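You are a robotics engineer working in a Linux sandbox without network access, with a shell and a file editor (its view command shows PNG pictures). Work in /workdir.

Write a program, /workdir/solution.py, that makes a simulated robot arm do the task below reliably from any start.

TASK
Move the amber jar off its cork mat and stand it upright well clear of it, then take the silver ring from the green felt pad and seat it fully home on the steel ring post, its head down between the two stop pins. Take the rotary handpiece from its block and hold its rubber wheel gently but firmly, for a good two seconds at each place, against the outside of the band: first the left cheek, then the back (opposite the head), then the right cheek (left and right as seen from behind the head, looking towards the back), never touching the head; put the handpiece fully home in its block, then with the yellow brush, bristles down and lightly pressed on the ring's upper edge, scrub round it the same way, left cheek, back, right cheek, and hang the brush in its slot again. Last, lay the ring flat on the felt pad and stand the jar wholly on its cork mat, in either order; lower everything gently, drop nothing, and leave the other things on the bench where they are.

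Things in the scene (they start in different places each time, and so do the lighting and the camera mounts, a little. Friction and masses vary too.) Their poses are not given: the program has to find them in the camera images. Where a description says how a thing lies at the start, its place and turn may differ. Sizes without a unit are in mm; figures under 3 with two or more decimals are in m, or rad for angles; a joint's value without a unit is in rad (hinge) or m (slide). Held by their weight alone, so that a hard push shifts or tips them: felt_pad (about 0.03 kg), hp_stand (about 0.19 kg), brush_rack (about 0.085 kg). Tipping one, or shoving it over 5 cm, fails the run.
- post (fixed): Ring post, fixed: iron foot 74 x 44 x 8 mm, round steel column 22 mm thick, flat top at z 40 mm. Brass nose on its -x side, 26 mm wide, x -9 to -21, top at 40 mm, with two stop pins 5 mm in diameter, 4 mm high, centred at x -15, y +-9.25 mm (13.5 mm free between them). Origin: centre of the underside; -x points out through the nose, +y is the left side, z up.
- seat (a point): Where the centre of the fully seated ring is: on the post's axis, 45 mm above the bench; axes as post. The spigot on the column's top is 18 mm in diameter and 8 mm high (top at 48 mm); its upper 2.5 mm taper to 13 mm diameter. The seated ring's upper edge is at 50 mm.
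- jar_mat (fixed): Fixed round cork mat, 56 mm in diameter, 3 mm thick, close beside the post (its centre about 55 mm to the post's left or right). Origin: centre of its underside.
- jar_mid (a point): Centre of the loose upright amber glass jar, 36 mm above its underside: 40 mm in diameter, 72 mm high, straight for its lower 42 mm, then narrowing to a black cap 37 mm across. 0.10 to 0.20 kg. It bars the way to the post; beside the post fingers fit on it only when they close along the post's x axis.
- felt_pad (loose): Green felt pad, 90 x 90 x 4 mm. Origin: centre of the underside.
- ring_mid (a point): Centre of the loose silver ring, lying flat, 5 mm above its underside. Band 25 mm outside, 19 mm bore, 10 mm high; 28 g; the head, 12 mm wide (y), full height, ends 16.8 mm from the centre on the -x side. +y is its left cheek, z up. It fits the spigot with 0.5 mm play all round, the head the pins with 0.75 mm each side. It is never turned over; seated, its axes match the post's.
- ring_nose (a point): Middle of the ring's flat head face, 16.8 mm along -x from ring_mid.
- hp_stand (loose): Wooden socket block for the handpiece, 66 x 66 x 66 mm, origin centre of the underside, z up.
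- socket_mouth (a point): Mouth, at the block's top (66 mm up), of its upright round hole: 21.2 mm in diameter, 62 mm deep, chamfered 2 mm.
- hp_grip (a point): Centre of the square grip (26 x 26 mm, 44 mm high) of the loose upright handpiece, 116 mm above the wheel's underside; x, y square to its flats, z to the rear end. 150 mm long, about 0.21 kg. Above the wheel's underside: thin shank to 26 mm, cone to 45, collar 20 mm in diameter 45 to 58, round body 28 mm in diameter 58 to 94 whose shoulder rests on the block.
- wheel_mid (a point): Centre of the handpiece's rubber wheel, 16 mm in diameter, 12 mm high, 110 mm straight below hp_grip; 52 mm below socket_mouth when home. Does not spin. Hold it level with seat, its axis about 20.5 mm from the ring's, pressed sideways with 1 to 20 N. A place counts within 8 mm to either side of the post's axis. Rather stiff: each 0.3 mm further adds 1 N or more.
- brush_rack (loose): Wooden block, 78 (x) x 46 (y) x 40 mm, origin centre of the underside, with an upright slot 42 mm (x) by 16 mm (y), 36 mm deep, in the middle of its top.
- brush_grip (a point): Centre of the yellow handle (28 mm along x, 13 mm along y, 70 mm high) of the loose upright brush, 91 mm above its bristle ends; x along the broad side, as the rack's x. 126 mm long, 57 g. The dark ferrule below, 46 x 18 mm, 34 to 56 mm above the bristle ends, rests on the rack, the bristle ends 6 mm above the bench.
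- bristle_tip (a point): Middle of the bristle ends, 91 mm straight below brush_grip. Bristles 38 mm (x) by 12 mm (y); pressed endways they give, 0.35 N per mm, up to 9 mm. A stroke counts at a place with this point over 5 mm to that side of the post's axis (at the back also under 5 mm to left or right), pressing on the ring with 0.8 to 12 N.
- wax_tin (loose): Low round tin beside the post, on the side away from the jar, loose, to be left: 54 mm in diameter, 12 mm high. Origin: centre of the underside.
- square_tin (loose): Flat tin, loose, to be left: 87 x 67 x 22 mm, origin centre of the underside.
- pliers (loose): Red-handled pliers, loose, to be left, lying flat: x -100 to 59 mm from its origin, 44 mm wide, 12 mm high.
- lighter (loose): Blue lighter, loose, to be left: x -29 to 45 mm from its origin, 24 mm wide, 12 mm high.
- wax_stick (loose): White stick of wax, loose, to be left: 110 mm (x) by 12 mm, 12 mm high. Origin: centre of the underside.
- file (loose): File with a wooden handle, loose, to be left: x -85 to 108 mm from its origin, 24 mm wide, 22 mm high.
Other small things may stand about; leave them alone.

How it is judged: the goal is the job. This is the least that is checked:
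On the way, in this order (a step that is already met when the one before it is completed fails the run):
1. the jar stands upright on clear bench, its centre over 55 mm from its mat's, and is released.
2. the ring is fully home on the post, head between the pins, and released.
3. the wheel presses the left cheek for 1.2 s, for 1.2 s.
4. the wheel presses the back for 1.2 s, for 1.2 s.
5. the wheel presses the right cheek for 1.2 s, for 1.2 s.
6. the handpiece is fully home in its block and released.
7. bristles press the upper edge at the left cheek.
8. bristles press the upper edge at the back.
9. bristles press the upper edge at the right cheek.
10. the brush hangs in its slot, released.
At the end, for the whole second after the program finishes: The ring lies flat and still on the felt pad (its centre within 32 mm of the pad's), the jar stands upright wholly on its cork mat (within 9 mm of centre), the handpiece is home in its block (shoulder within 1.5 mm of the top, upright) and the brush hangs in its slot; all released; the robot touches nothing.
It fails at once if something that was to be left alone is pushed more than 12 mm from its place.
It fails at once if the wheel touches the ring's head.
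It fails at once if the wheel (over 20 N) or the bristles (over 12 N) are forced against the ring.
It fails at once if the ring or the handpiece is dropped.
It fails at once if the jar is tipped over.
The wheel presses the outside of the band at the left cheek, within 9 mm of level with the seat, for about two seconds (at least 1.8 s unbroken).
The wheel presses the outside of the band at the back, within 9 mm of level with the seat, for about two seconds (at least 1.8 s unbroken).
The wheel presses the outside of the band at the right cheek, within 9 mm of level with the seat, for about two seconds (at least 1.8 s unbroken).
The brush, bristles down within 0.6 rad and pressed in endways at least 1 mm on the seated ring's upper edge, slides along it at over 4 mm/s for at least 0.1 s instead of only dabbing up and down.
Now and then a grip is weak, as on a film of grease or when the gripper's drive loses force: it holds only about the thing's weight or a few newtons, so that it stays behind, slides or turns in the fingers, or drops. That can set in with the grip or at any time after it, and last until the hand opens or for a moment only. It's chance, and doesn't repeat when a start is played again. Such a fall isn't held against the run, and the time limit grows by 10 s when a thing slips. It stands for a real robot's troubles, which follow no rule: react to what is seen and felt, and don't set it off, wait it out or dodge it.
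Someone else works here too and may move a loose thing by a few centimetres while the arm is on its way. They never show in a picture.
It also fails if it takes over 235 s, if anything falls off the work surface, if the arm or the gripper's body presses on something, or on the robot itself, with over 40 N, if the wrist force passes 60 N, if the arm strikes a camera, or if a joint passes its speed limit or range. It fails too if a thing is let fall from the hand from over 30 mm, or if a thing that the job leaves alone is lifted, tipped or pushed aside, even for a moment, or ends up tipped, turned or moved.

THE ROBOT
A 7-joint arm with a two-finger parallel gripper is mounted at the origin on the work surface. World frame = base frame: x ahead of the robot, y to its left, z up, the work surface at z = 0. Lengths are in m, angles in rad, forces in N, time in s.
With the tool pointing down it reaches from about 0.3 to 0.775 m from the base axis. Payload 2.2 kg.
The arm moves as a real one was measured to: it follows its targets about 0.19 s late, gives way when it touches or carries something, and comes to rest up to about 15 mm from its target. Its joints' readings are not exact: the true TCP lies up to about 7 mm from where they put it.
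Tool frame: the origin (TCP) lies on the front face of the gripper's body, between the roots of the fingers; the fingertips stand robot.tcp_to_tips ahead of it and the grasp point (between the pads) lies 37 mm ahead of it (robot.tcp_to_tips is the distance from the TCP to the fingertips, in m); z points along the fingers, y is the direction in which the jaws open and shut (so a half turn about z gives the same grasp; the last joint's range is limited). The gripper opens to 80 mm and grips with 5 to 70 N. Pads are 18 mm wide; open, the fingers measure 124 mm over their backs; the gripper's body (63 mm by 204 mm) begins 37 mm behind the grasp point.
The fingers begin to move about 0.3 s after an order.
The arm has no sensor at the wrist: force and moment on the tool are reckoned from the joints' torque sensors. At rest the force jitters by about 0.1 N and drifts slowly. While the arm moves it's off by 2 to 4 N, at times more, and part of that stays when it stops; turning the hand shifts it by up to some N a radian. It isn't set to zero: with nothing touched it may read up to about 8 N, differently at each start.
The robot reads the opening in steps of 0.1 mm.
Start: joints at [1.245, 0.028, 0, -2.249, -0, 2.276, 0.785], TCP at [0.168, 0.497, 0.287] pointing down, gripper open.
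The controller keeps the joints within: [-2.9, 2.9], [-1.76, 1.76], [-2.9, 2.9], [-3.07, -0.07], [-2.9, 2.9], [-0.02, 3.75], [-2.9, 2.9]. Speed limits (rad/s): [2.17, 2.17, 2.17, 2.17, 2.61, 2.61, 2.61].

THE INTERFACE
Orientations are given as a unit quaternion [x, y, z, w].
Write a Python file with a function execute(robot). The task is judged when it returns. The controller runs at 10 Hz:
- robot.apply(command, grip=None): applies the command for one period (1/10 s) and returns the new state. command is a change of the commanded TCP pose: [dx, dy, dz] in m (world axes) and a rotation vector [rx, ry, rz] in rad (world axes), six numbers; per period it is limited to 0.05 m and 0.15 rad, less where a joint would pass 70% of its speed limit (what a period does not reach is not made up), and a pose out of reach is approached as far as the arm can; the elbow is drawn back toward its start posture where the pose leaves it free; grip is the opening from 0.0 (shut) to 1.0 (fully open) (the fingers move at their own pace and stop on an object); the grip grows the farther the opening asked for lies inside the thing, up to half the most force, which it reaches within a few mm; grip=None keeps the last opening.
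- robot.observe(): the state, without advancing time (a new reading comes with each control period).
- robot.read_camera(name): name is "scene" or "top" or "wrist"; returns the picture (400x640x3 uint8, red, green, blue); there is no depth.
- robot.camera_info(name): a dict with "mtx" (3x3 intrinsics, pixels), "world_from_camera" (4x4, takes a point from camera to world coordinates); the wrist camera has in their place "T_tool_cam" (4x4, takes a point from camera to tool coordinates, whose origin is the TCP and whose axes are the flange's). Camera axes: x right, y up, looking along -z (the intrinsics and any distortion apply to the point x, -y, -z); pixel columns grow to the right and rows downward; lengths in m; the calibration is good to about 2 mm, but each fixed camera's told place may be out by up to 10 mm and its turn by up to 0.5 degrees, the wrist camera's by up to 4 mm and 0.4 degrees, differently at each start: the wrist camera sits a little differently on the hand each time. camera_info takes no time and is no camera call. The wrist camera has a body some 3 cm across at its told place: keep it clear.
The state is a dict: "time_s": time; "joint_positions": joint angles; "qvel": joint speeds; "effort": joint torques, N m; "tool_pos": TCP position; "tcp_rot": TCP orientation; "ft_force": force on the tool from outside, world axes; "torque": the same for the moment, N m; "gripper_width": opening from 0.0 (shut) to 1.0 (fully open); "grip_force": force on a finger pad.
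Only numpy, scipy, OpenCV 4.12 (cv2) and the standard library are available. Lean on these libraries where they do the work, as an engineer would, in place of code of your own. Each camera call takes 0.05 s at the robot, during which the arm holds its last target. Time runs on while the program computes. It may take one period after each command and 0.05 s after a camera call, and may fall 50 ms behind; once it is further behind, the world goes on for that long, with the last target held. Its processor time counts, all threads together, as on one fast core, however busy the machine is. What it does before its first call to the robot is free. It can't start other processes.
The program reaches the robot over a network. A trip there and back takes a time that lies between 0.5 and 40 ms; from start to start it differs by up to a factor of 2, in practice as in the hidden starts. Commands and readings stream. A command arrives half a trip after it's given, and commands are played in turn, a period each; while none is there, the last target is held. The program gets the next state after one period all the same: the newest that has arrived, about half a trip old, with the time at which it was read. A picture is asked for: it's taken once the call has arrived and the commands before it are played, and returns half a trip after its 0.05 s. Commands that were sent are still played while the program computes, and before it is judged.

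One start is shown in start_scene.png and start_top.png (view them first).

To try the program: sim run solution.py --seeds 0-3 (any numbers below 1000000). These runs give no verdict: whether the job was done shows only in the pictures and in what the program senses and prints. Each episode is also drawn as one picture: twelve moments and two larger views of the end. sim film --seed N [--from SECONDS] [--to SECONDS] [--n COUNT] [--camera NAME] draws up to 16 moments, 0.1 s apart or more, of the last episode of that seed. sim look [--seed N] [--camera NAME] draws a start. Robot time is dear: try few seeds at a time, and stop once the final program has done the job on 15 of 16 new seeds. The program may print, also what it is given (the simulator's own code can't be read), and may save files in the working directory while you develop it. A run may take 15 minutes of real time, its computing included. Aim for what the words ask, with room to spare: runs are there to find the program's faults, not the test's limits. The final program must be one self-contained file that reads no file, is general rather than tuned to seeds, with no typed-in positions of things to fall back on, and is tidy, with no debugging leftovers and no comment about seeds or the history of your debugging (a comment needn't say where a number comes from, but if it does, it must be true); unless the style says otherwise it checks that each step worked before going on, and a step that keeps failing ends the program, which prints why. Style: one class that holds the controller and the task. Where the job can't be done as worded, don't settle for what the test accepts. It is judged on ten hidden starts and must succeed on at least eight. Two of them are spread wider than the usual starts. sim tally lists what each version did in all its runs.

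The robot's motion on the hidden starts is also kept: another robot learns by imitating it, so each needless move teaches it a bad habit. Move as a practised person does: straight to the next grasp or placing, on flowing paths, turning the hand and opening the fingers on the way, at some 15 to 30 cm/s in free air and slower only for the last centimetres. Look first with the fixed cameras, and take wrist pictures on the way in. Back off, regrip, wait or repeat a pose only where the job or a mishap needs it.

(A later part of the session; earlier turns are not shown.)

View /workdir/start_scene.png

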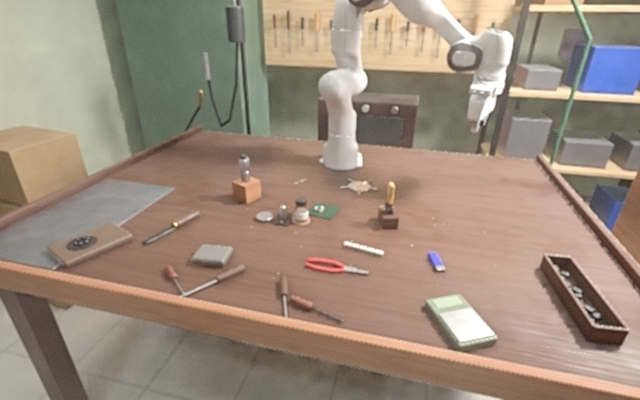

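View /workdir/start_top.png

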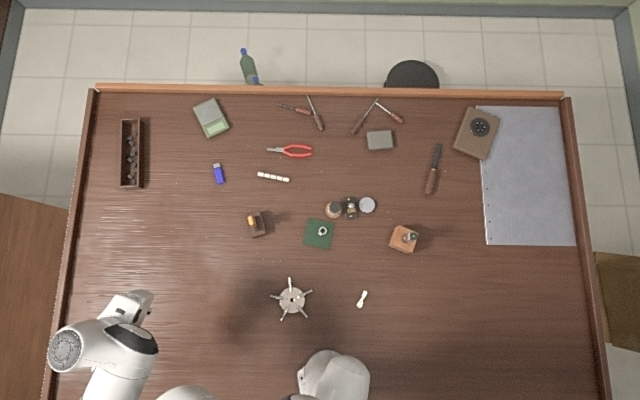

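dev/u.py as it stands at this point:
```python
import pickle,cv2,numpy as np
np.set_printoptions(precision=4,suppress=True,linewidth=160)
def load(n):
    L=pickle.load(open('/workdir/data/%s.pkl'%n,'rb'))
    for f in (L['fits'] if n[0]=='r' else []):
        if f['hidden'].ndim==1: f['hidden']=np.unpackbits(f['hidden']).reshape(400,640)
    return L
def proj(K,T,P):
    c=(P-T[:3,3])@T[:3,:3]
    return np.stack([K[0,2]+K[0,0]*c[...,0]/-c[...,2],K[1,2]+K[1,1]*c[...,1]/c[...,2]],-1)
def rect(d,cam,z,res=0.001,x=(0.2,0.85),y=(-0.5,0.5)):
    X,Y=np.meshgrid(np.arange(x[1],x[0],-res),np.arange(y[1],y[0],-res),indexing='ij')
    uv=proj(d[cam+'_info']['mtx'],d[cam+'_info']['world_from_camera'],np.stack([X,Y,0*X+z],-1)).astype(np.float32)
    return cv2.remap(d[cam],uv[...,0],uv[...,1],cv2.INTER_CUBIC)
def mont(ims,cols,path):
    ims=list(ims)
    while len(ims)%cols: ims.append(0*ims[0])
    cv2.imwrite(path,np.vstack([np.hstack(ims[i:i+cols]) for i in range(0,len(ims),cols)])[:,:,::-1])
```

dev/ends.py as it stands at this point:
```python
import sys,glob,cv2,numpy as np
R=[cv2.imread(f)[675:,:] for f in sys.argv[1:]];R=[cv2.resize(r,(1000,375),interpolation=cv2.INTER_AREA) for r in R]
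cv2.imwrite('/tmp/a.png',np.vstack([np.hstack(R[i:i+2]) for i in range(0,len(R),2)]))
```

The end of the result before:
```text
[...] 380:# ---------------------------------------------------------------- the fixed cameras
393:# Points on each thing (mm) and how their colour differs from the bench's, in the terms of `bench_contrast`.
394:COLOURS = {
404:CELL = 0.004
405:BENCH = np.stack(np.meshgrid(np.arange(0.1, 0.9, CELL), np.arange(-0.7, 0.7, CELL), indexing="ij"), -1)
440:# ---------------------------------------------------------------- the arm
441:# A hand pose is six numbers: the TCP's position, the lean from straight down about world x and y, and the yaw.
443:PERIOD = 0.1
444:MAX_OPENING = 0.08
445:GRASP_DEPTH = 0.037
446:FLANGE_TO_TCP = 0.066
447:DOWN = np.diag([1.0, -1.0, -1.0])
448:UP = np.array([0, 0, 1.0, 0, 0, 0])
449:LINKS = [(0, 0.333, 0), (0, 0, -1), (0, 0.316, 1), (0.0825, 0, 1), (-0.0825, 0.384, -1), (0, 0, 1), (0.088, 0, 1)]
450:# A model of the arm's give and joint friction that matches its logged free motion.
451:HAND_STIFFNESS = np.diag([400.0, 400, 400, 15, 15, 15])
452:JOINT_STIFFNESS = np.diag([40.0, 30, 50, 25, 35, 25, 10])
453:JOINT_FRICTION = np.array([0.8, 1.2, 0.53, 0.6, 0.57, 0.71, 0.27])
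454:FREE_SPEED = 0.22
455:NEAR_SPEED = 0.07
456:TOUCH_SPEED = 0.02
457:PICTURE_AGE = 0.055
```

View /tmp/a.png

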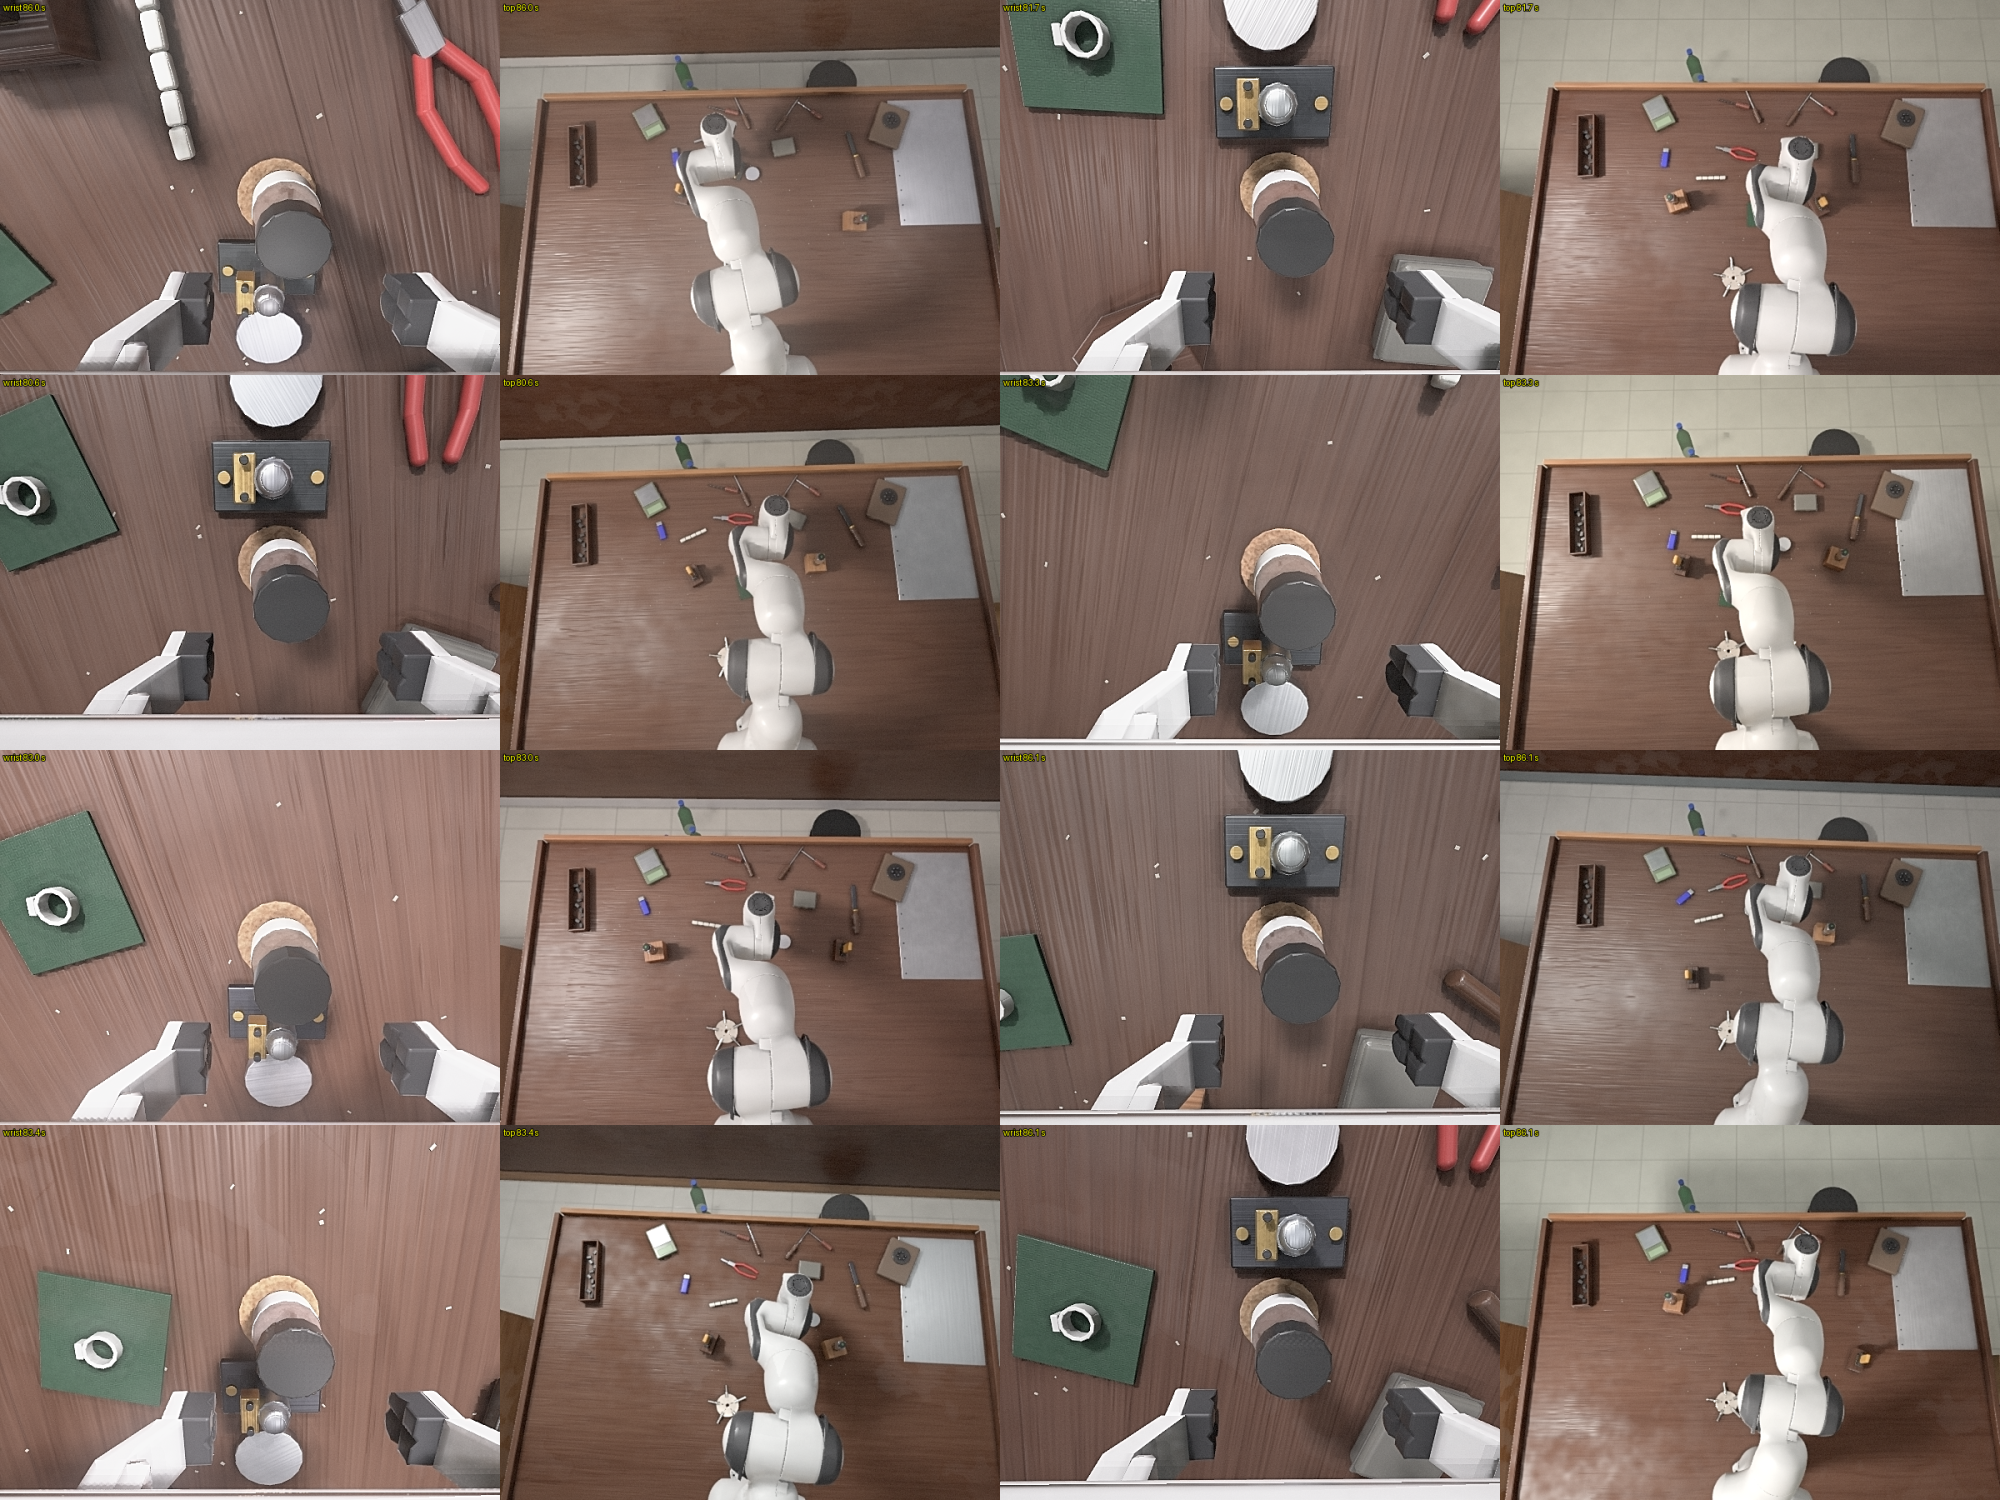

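```bash
cd /workdir/dev; python3 - <<'E'
from u import *
import itertools
A=[];Bz=[]
for r in '2 5 6 7 8 9 10 11 12 13 14 15 16 17 18 19 20 21 22 36 50 43 42 49 57 32 34 54 35 61'.split():
    S=load('r'+r)['steps']
    for k,g in itertools.groupby(enumerate(S),lambda s:s[1][5]=='handpiece' and np.linalg.norm(s[1][6])>0):
        if not k: continue
        g=list(g);i1=g[-1][0];g=[s for _,s in g][:-2];P=np.array([np.linalg.norm(s[6]) for s in g]);u=-g[-1][6]/P[-1];F=np.array([s[0]['ft_force']@u for s in g]);x=np.array([s[0]['tool_pos']@u for s in g])*1e3
        after=np.mean([s[0]['ft_force']@u for s in S[i1+2:i1+5]])
        A.append([int(r),P[-19:].min(),P[-19:].max(),F[-19:].min()-after,np.ptp(x[-19:]),len(g)])
A=np.array(A);print(len(A));print(np.percentile(A[:,1:],[0,5,50,95,100],axis=0).round(1));print(A[np.argsort(A[:,1])[:5]].round(1))
E
```

```text
90
[[ 1.7  3.1  2.   0.1 23. ]
 [ 3.   3.6  2.7  0.1 23.4]
 [ 4.3  5.1  4.   0.2 25. ]
 [ 5.8  6.6  5.6  0.6 26. ]
 [ 6.3  8.4  6.   1.9 27. ]]
[[20.   1.7  3.1  2.9  0.4 24. ]
 [49.   2.6  3.7  2.   0.2 24. ]
 [20.   2.7  3.3  2.8  0.3 24. ]
 [16.   2.9  3.6  3.5  0.2 24. ]
 [ 2.   3.   3.5  3.3  0.2 25. ]]
```

```bash
cd /workdir; sim run solution.py --seeds 108-115 | tee /tmp/o.txt; python3 dev/ends.py $(grep -o '/workdir/pics/.*png' /tmp/o.txt); sim tally | tail -30; grep -n -i -E "seed|debug|open\(|pickle" solution.py; wc -l solution.py
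```

View /tmp/a.png

```text
seed 108: ran (82.53 s, 0.99 s of it while the program computed)
  peaks (forces smoothed over 0.04 s; joint_speed as a share of its limit): {'wrist_N': 7.45, 'joint_speed': 0.56}
  printed:
    The job is done.
seed 109: ran (83.13 s, 1.23 s of it while the program computed)
  peaks (forces smoothed over 0.04 s; joint_speed as a share of its limit): {'wrist_N': 8.19, 'joint_speed': 0.47}
  printed:
    The job is done.
seed 110: ran (81.43 s, 1.17 s of it while the program computed)
  peaks (forces smoothed over 0.04 s; joint_speed as a share of its limit): {'wrist_N': 8.98, 'joint_speed': 0.53}
  printed:
    The job is done.
seed 111: ran (101.86 s, 1.52 s of it while the program computed)
  peaks (forces smoothed over 0.04 s; joint_speed as a share of its limit): {'wrist_N': 8.54, 'joint_speed': 0.57}
  printed:
    The handpiece is not held firmly; gripping it anew.
    The job is done.
seed 112: ran (82.12 s, 0.98 s of it while the program computed)
  peaks (forces smoothed over 0.04 s; joint_speed as a share of its limit): {'wrist_N': 7.7, 'joint_speed': 0.47}
  printed:
    The job is done.
seed 113: ran (89.36 s, 1.17 s of it while the program computed)
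  peaks (forces smoothed over 0.04 s; joint_speed as a share of its limit): {'wrist_N': 7.89, 'joint_speed': 0.47}
  printed:
    Trying again: the ring slipped out of the fingers.
    The job is done.
seed 114: ran (89.13 s, 1.01 s of it while the program computed)
  peaks (forces smoothed over 0.04 s; joint_speed as a share of its limit): {'wrist_N': 8.55, 'joint_speed': 0.56}
  printed:
    The job is done.
seed 115: ran (84.42 s, 1.29 s of it while the program computed)
  peaks (forces smoothed over 0.04 s; joint_speed as a share of its limit): {'wrist_N': 7.5, 'joint_speed': 0.57}
  printed:
    The job is done.
seed 108 drawn, picture: /workdir/pics/film_122_108.png
seed 109 drawn, picture: /workdir/pics/film_122_109.png
seed 110 drawn, picture: /workdir/pics/film_122_110.png
seed 111 drawn, picture: /workdir/pics/film_122_111.png
seed 112 drawn, picture: /workdir/pics/film_122_112.png
seed 113 drawn, picture: /workdir/pics/film_122_113.png
seed 114 drawn, picture: /workdir/pics/film_122_114.png
seed 115 drawn, picture: /workdir/pics/film_122_115.png
8 run
versions 1-4: 20 runs
version 5, dev/logged.py: 4 runs, on seeds 1-4; peak wrist force 38 N, highest fall 50 mm, largest shift of a thing to be left alone 0 mm
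version 6, dev/logged.py: 4 runs, on seeds 1-4; peak wrist force 1 N, highest fall 0 mm, largest shift of a thing to be left alone 0 mm
version 7, dev/logged.py: 2 runs, on seeds 1-2; peak wrist force 8 N, highest fall 0 mm, largest shift of a thing to be left alone 0 mm
version 8, dev/logged.py: 4 runs, on seeds 2,5-7; peak wrist force 11 N, highest fall 0 mm, largest shift of a thing to be left alone 0 mm
version 9, dev/logged.py: 8 runs, on seeds 8-15; peak wrist force 16 N, highest fall 0 mm, largest shift of a thing to be left alone 0 mm
version 10, dev/logged.py: 8 runs, on seeds 8,11,16-21; peak wrist force 15 N, highest fall 0 mm, largest shift of a thing to be left alone 0 mm
version 11, dev/logged.py: 2 runs, on seeds 20,22; peak wrist force 21 N, highest fall 0 mm, largest shift of a thing to be left alone 0 mm
version 12, dev/logged.py: 2 runs, on seeds 23-24; peak wrist force 9 N, highest fall 38 mm, largest shift of a thing to be left alone 0 mm
version 13, dev/pr.py: 40 runs, on seeds 22-61; peak wrist force 0 N, highest fall 0 mm, largest shift of a thing to be left alone 0 mm
version 14, dev/logged.py: 4 runs, on seeds 22,36,43,50; peak wrist force 9 N, highest fall 0 mm, largest shift of a thing to be left alone 0 mm
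version 15, dev/logged.py: 8 runs, on seeds 32,34-35,42,49,54,57,61; peak wrist force 15 N, highest fall 0 mm, largest shift of a thing to be left alone 0 mm
version 16, solution.py as it stands: 16 runs, on seeds 100-115; peak wrist force 10 N, highest fall 0 mm, largest shift of a thing to be left alone 0 mm
1265 solution.py
```

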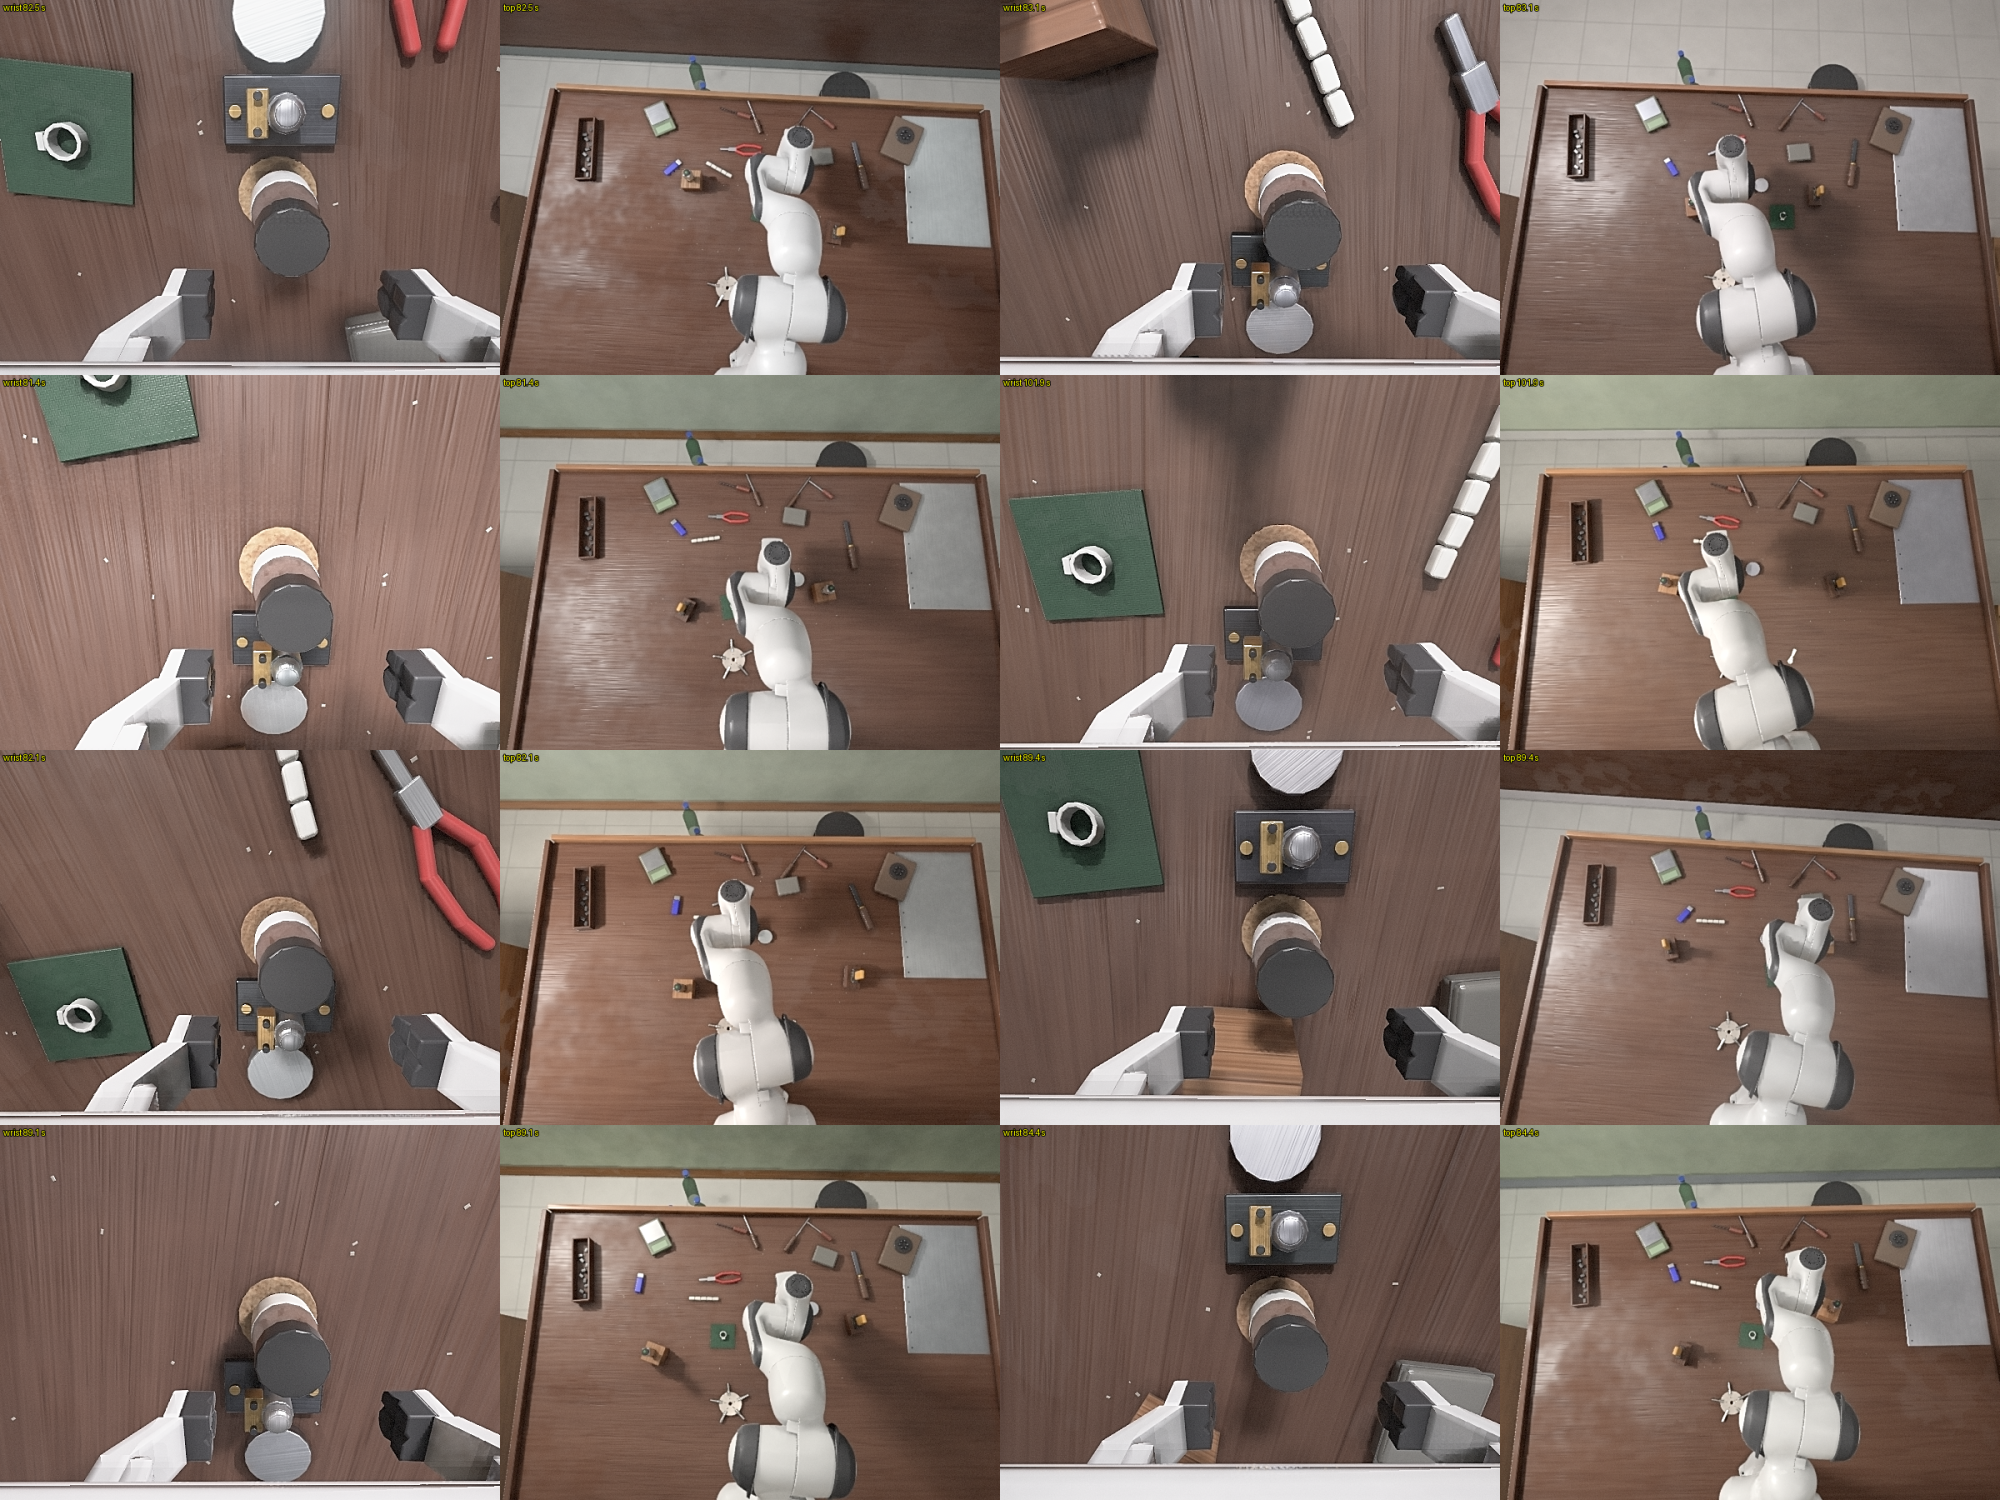

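```bash
cd /workdir; a=$(sim film --seed 111 --from 22 --to 60 --n 16 --camera wrist | grep -o '/workdir.*png'); cp $a /tmp/a.png; b=$(sim film --seed 113 --from 12 --to 82 --n 16 --camera wrist | grep -o '/workdir.*png'); cp $b /tmp/b.png
```

View /tmp/a.png

View /tmp/b.png

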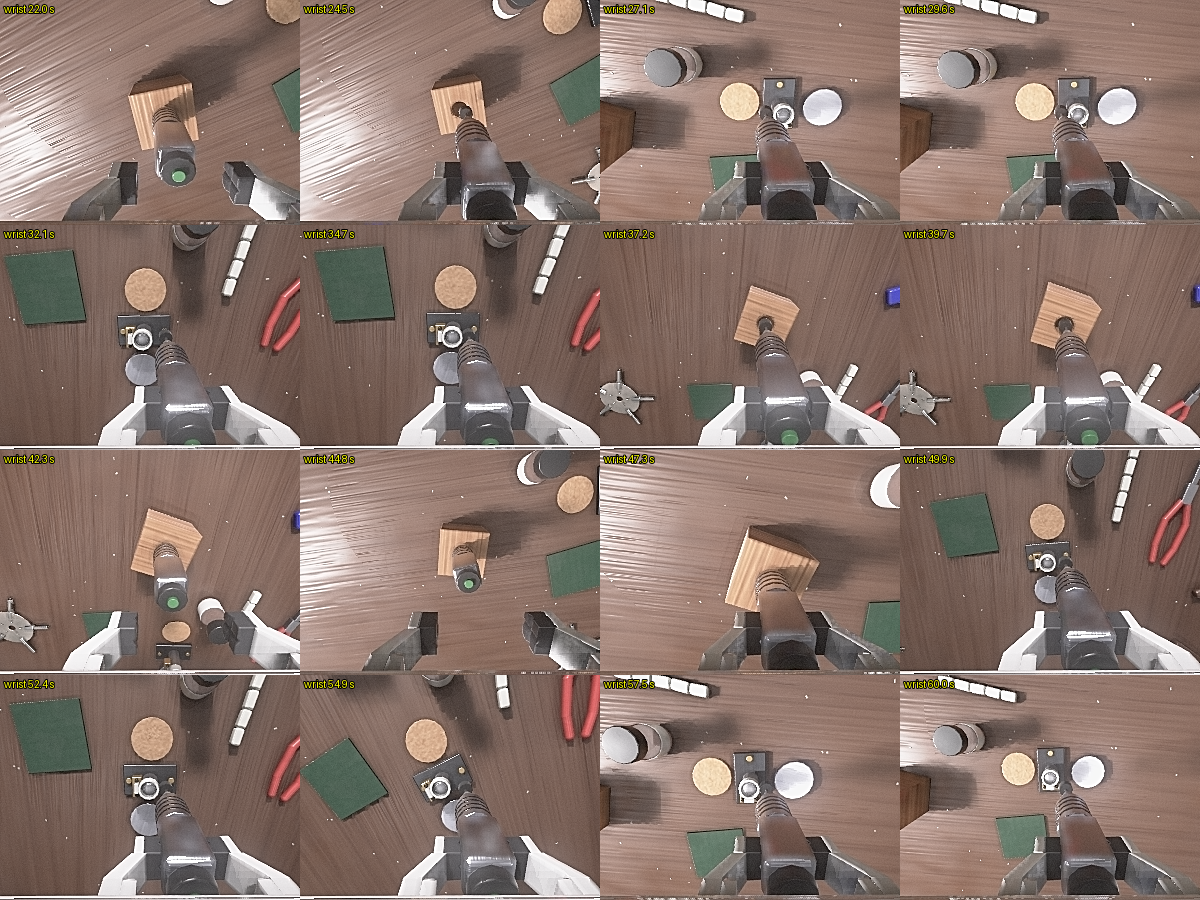

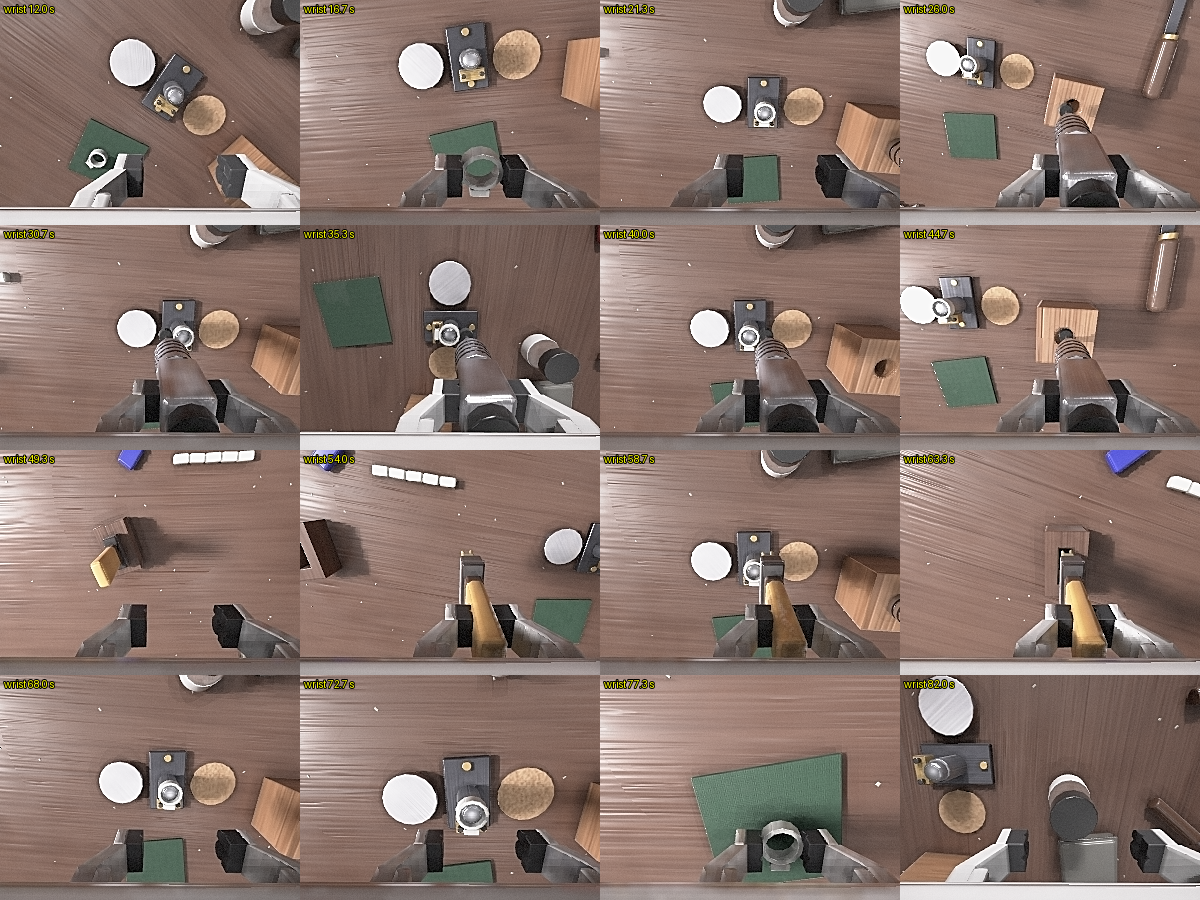

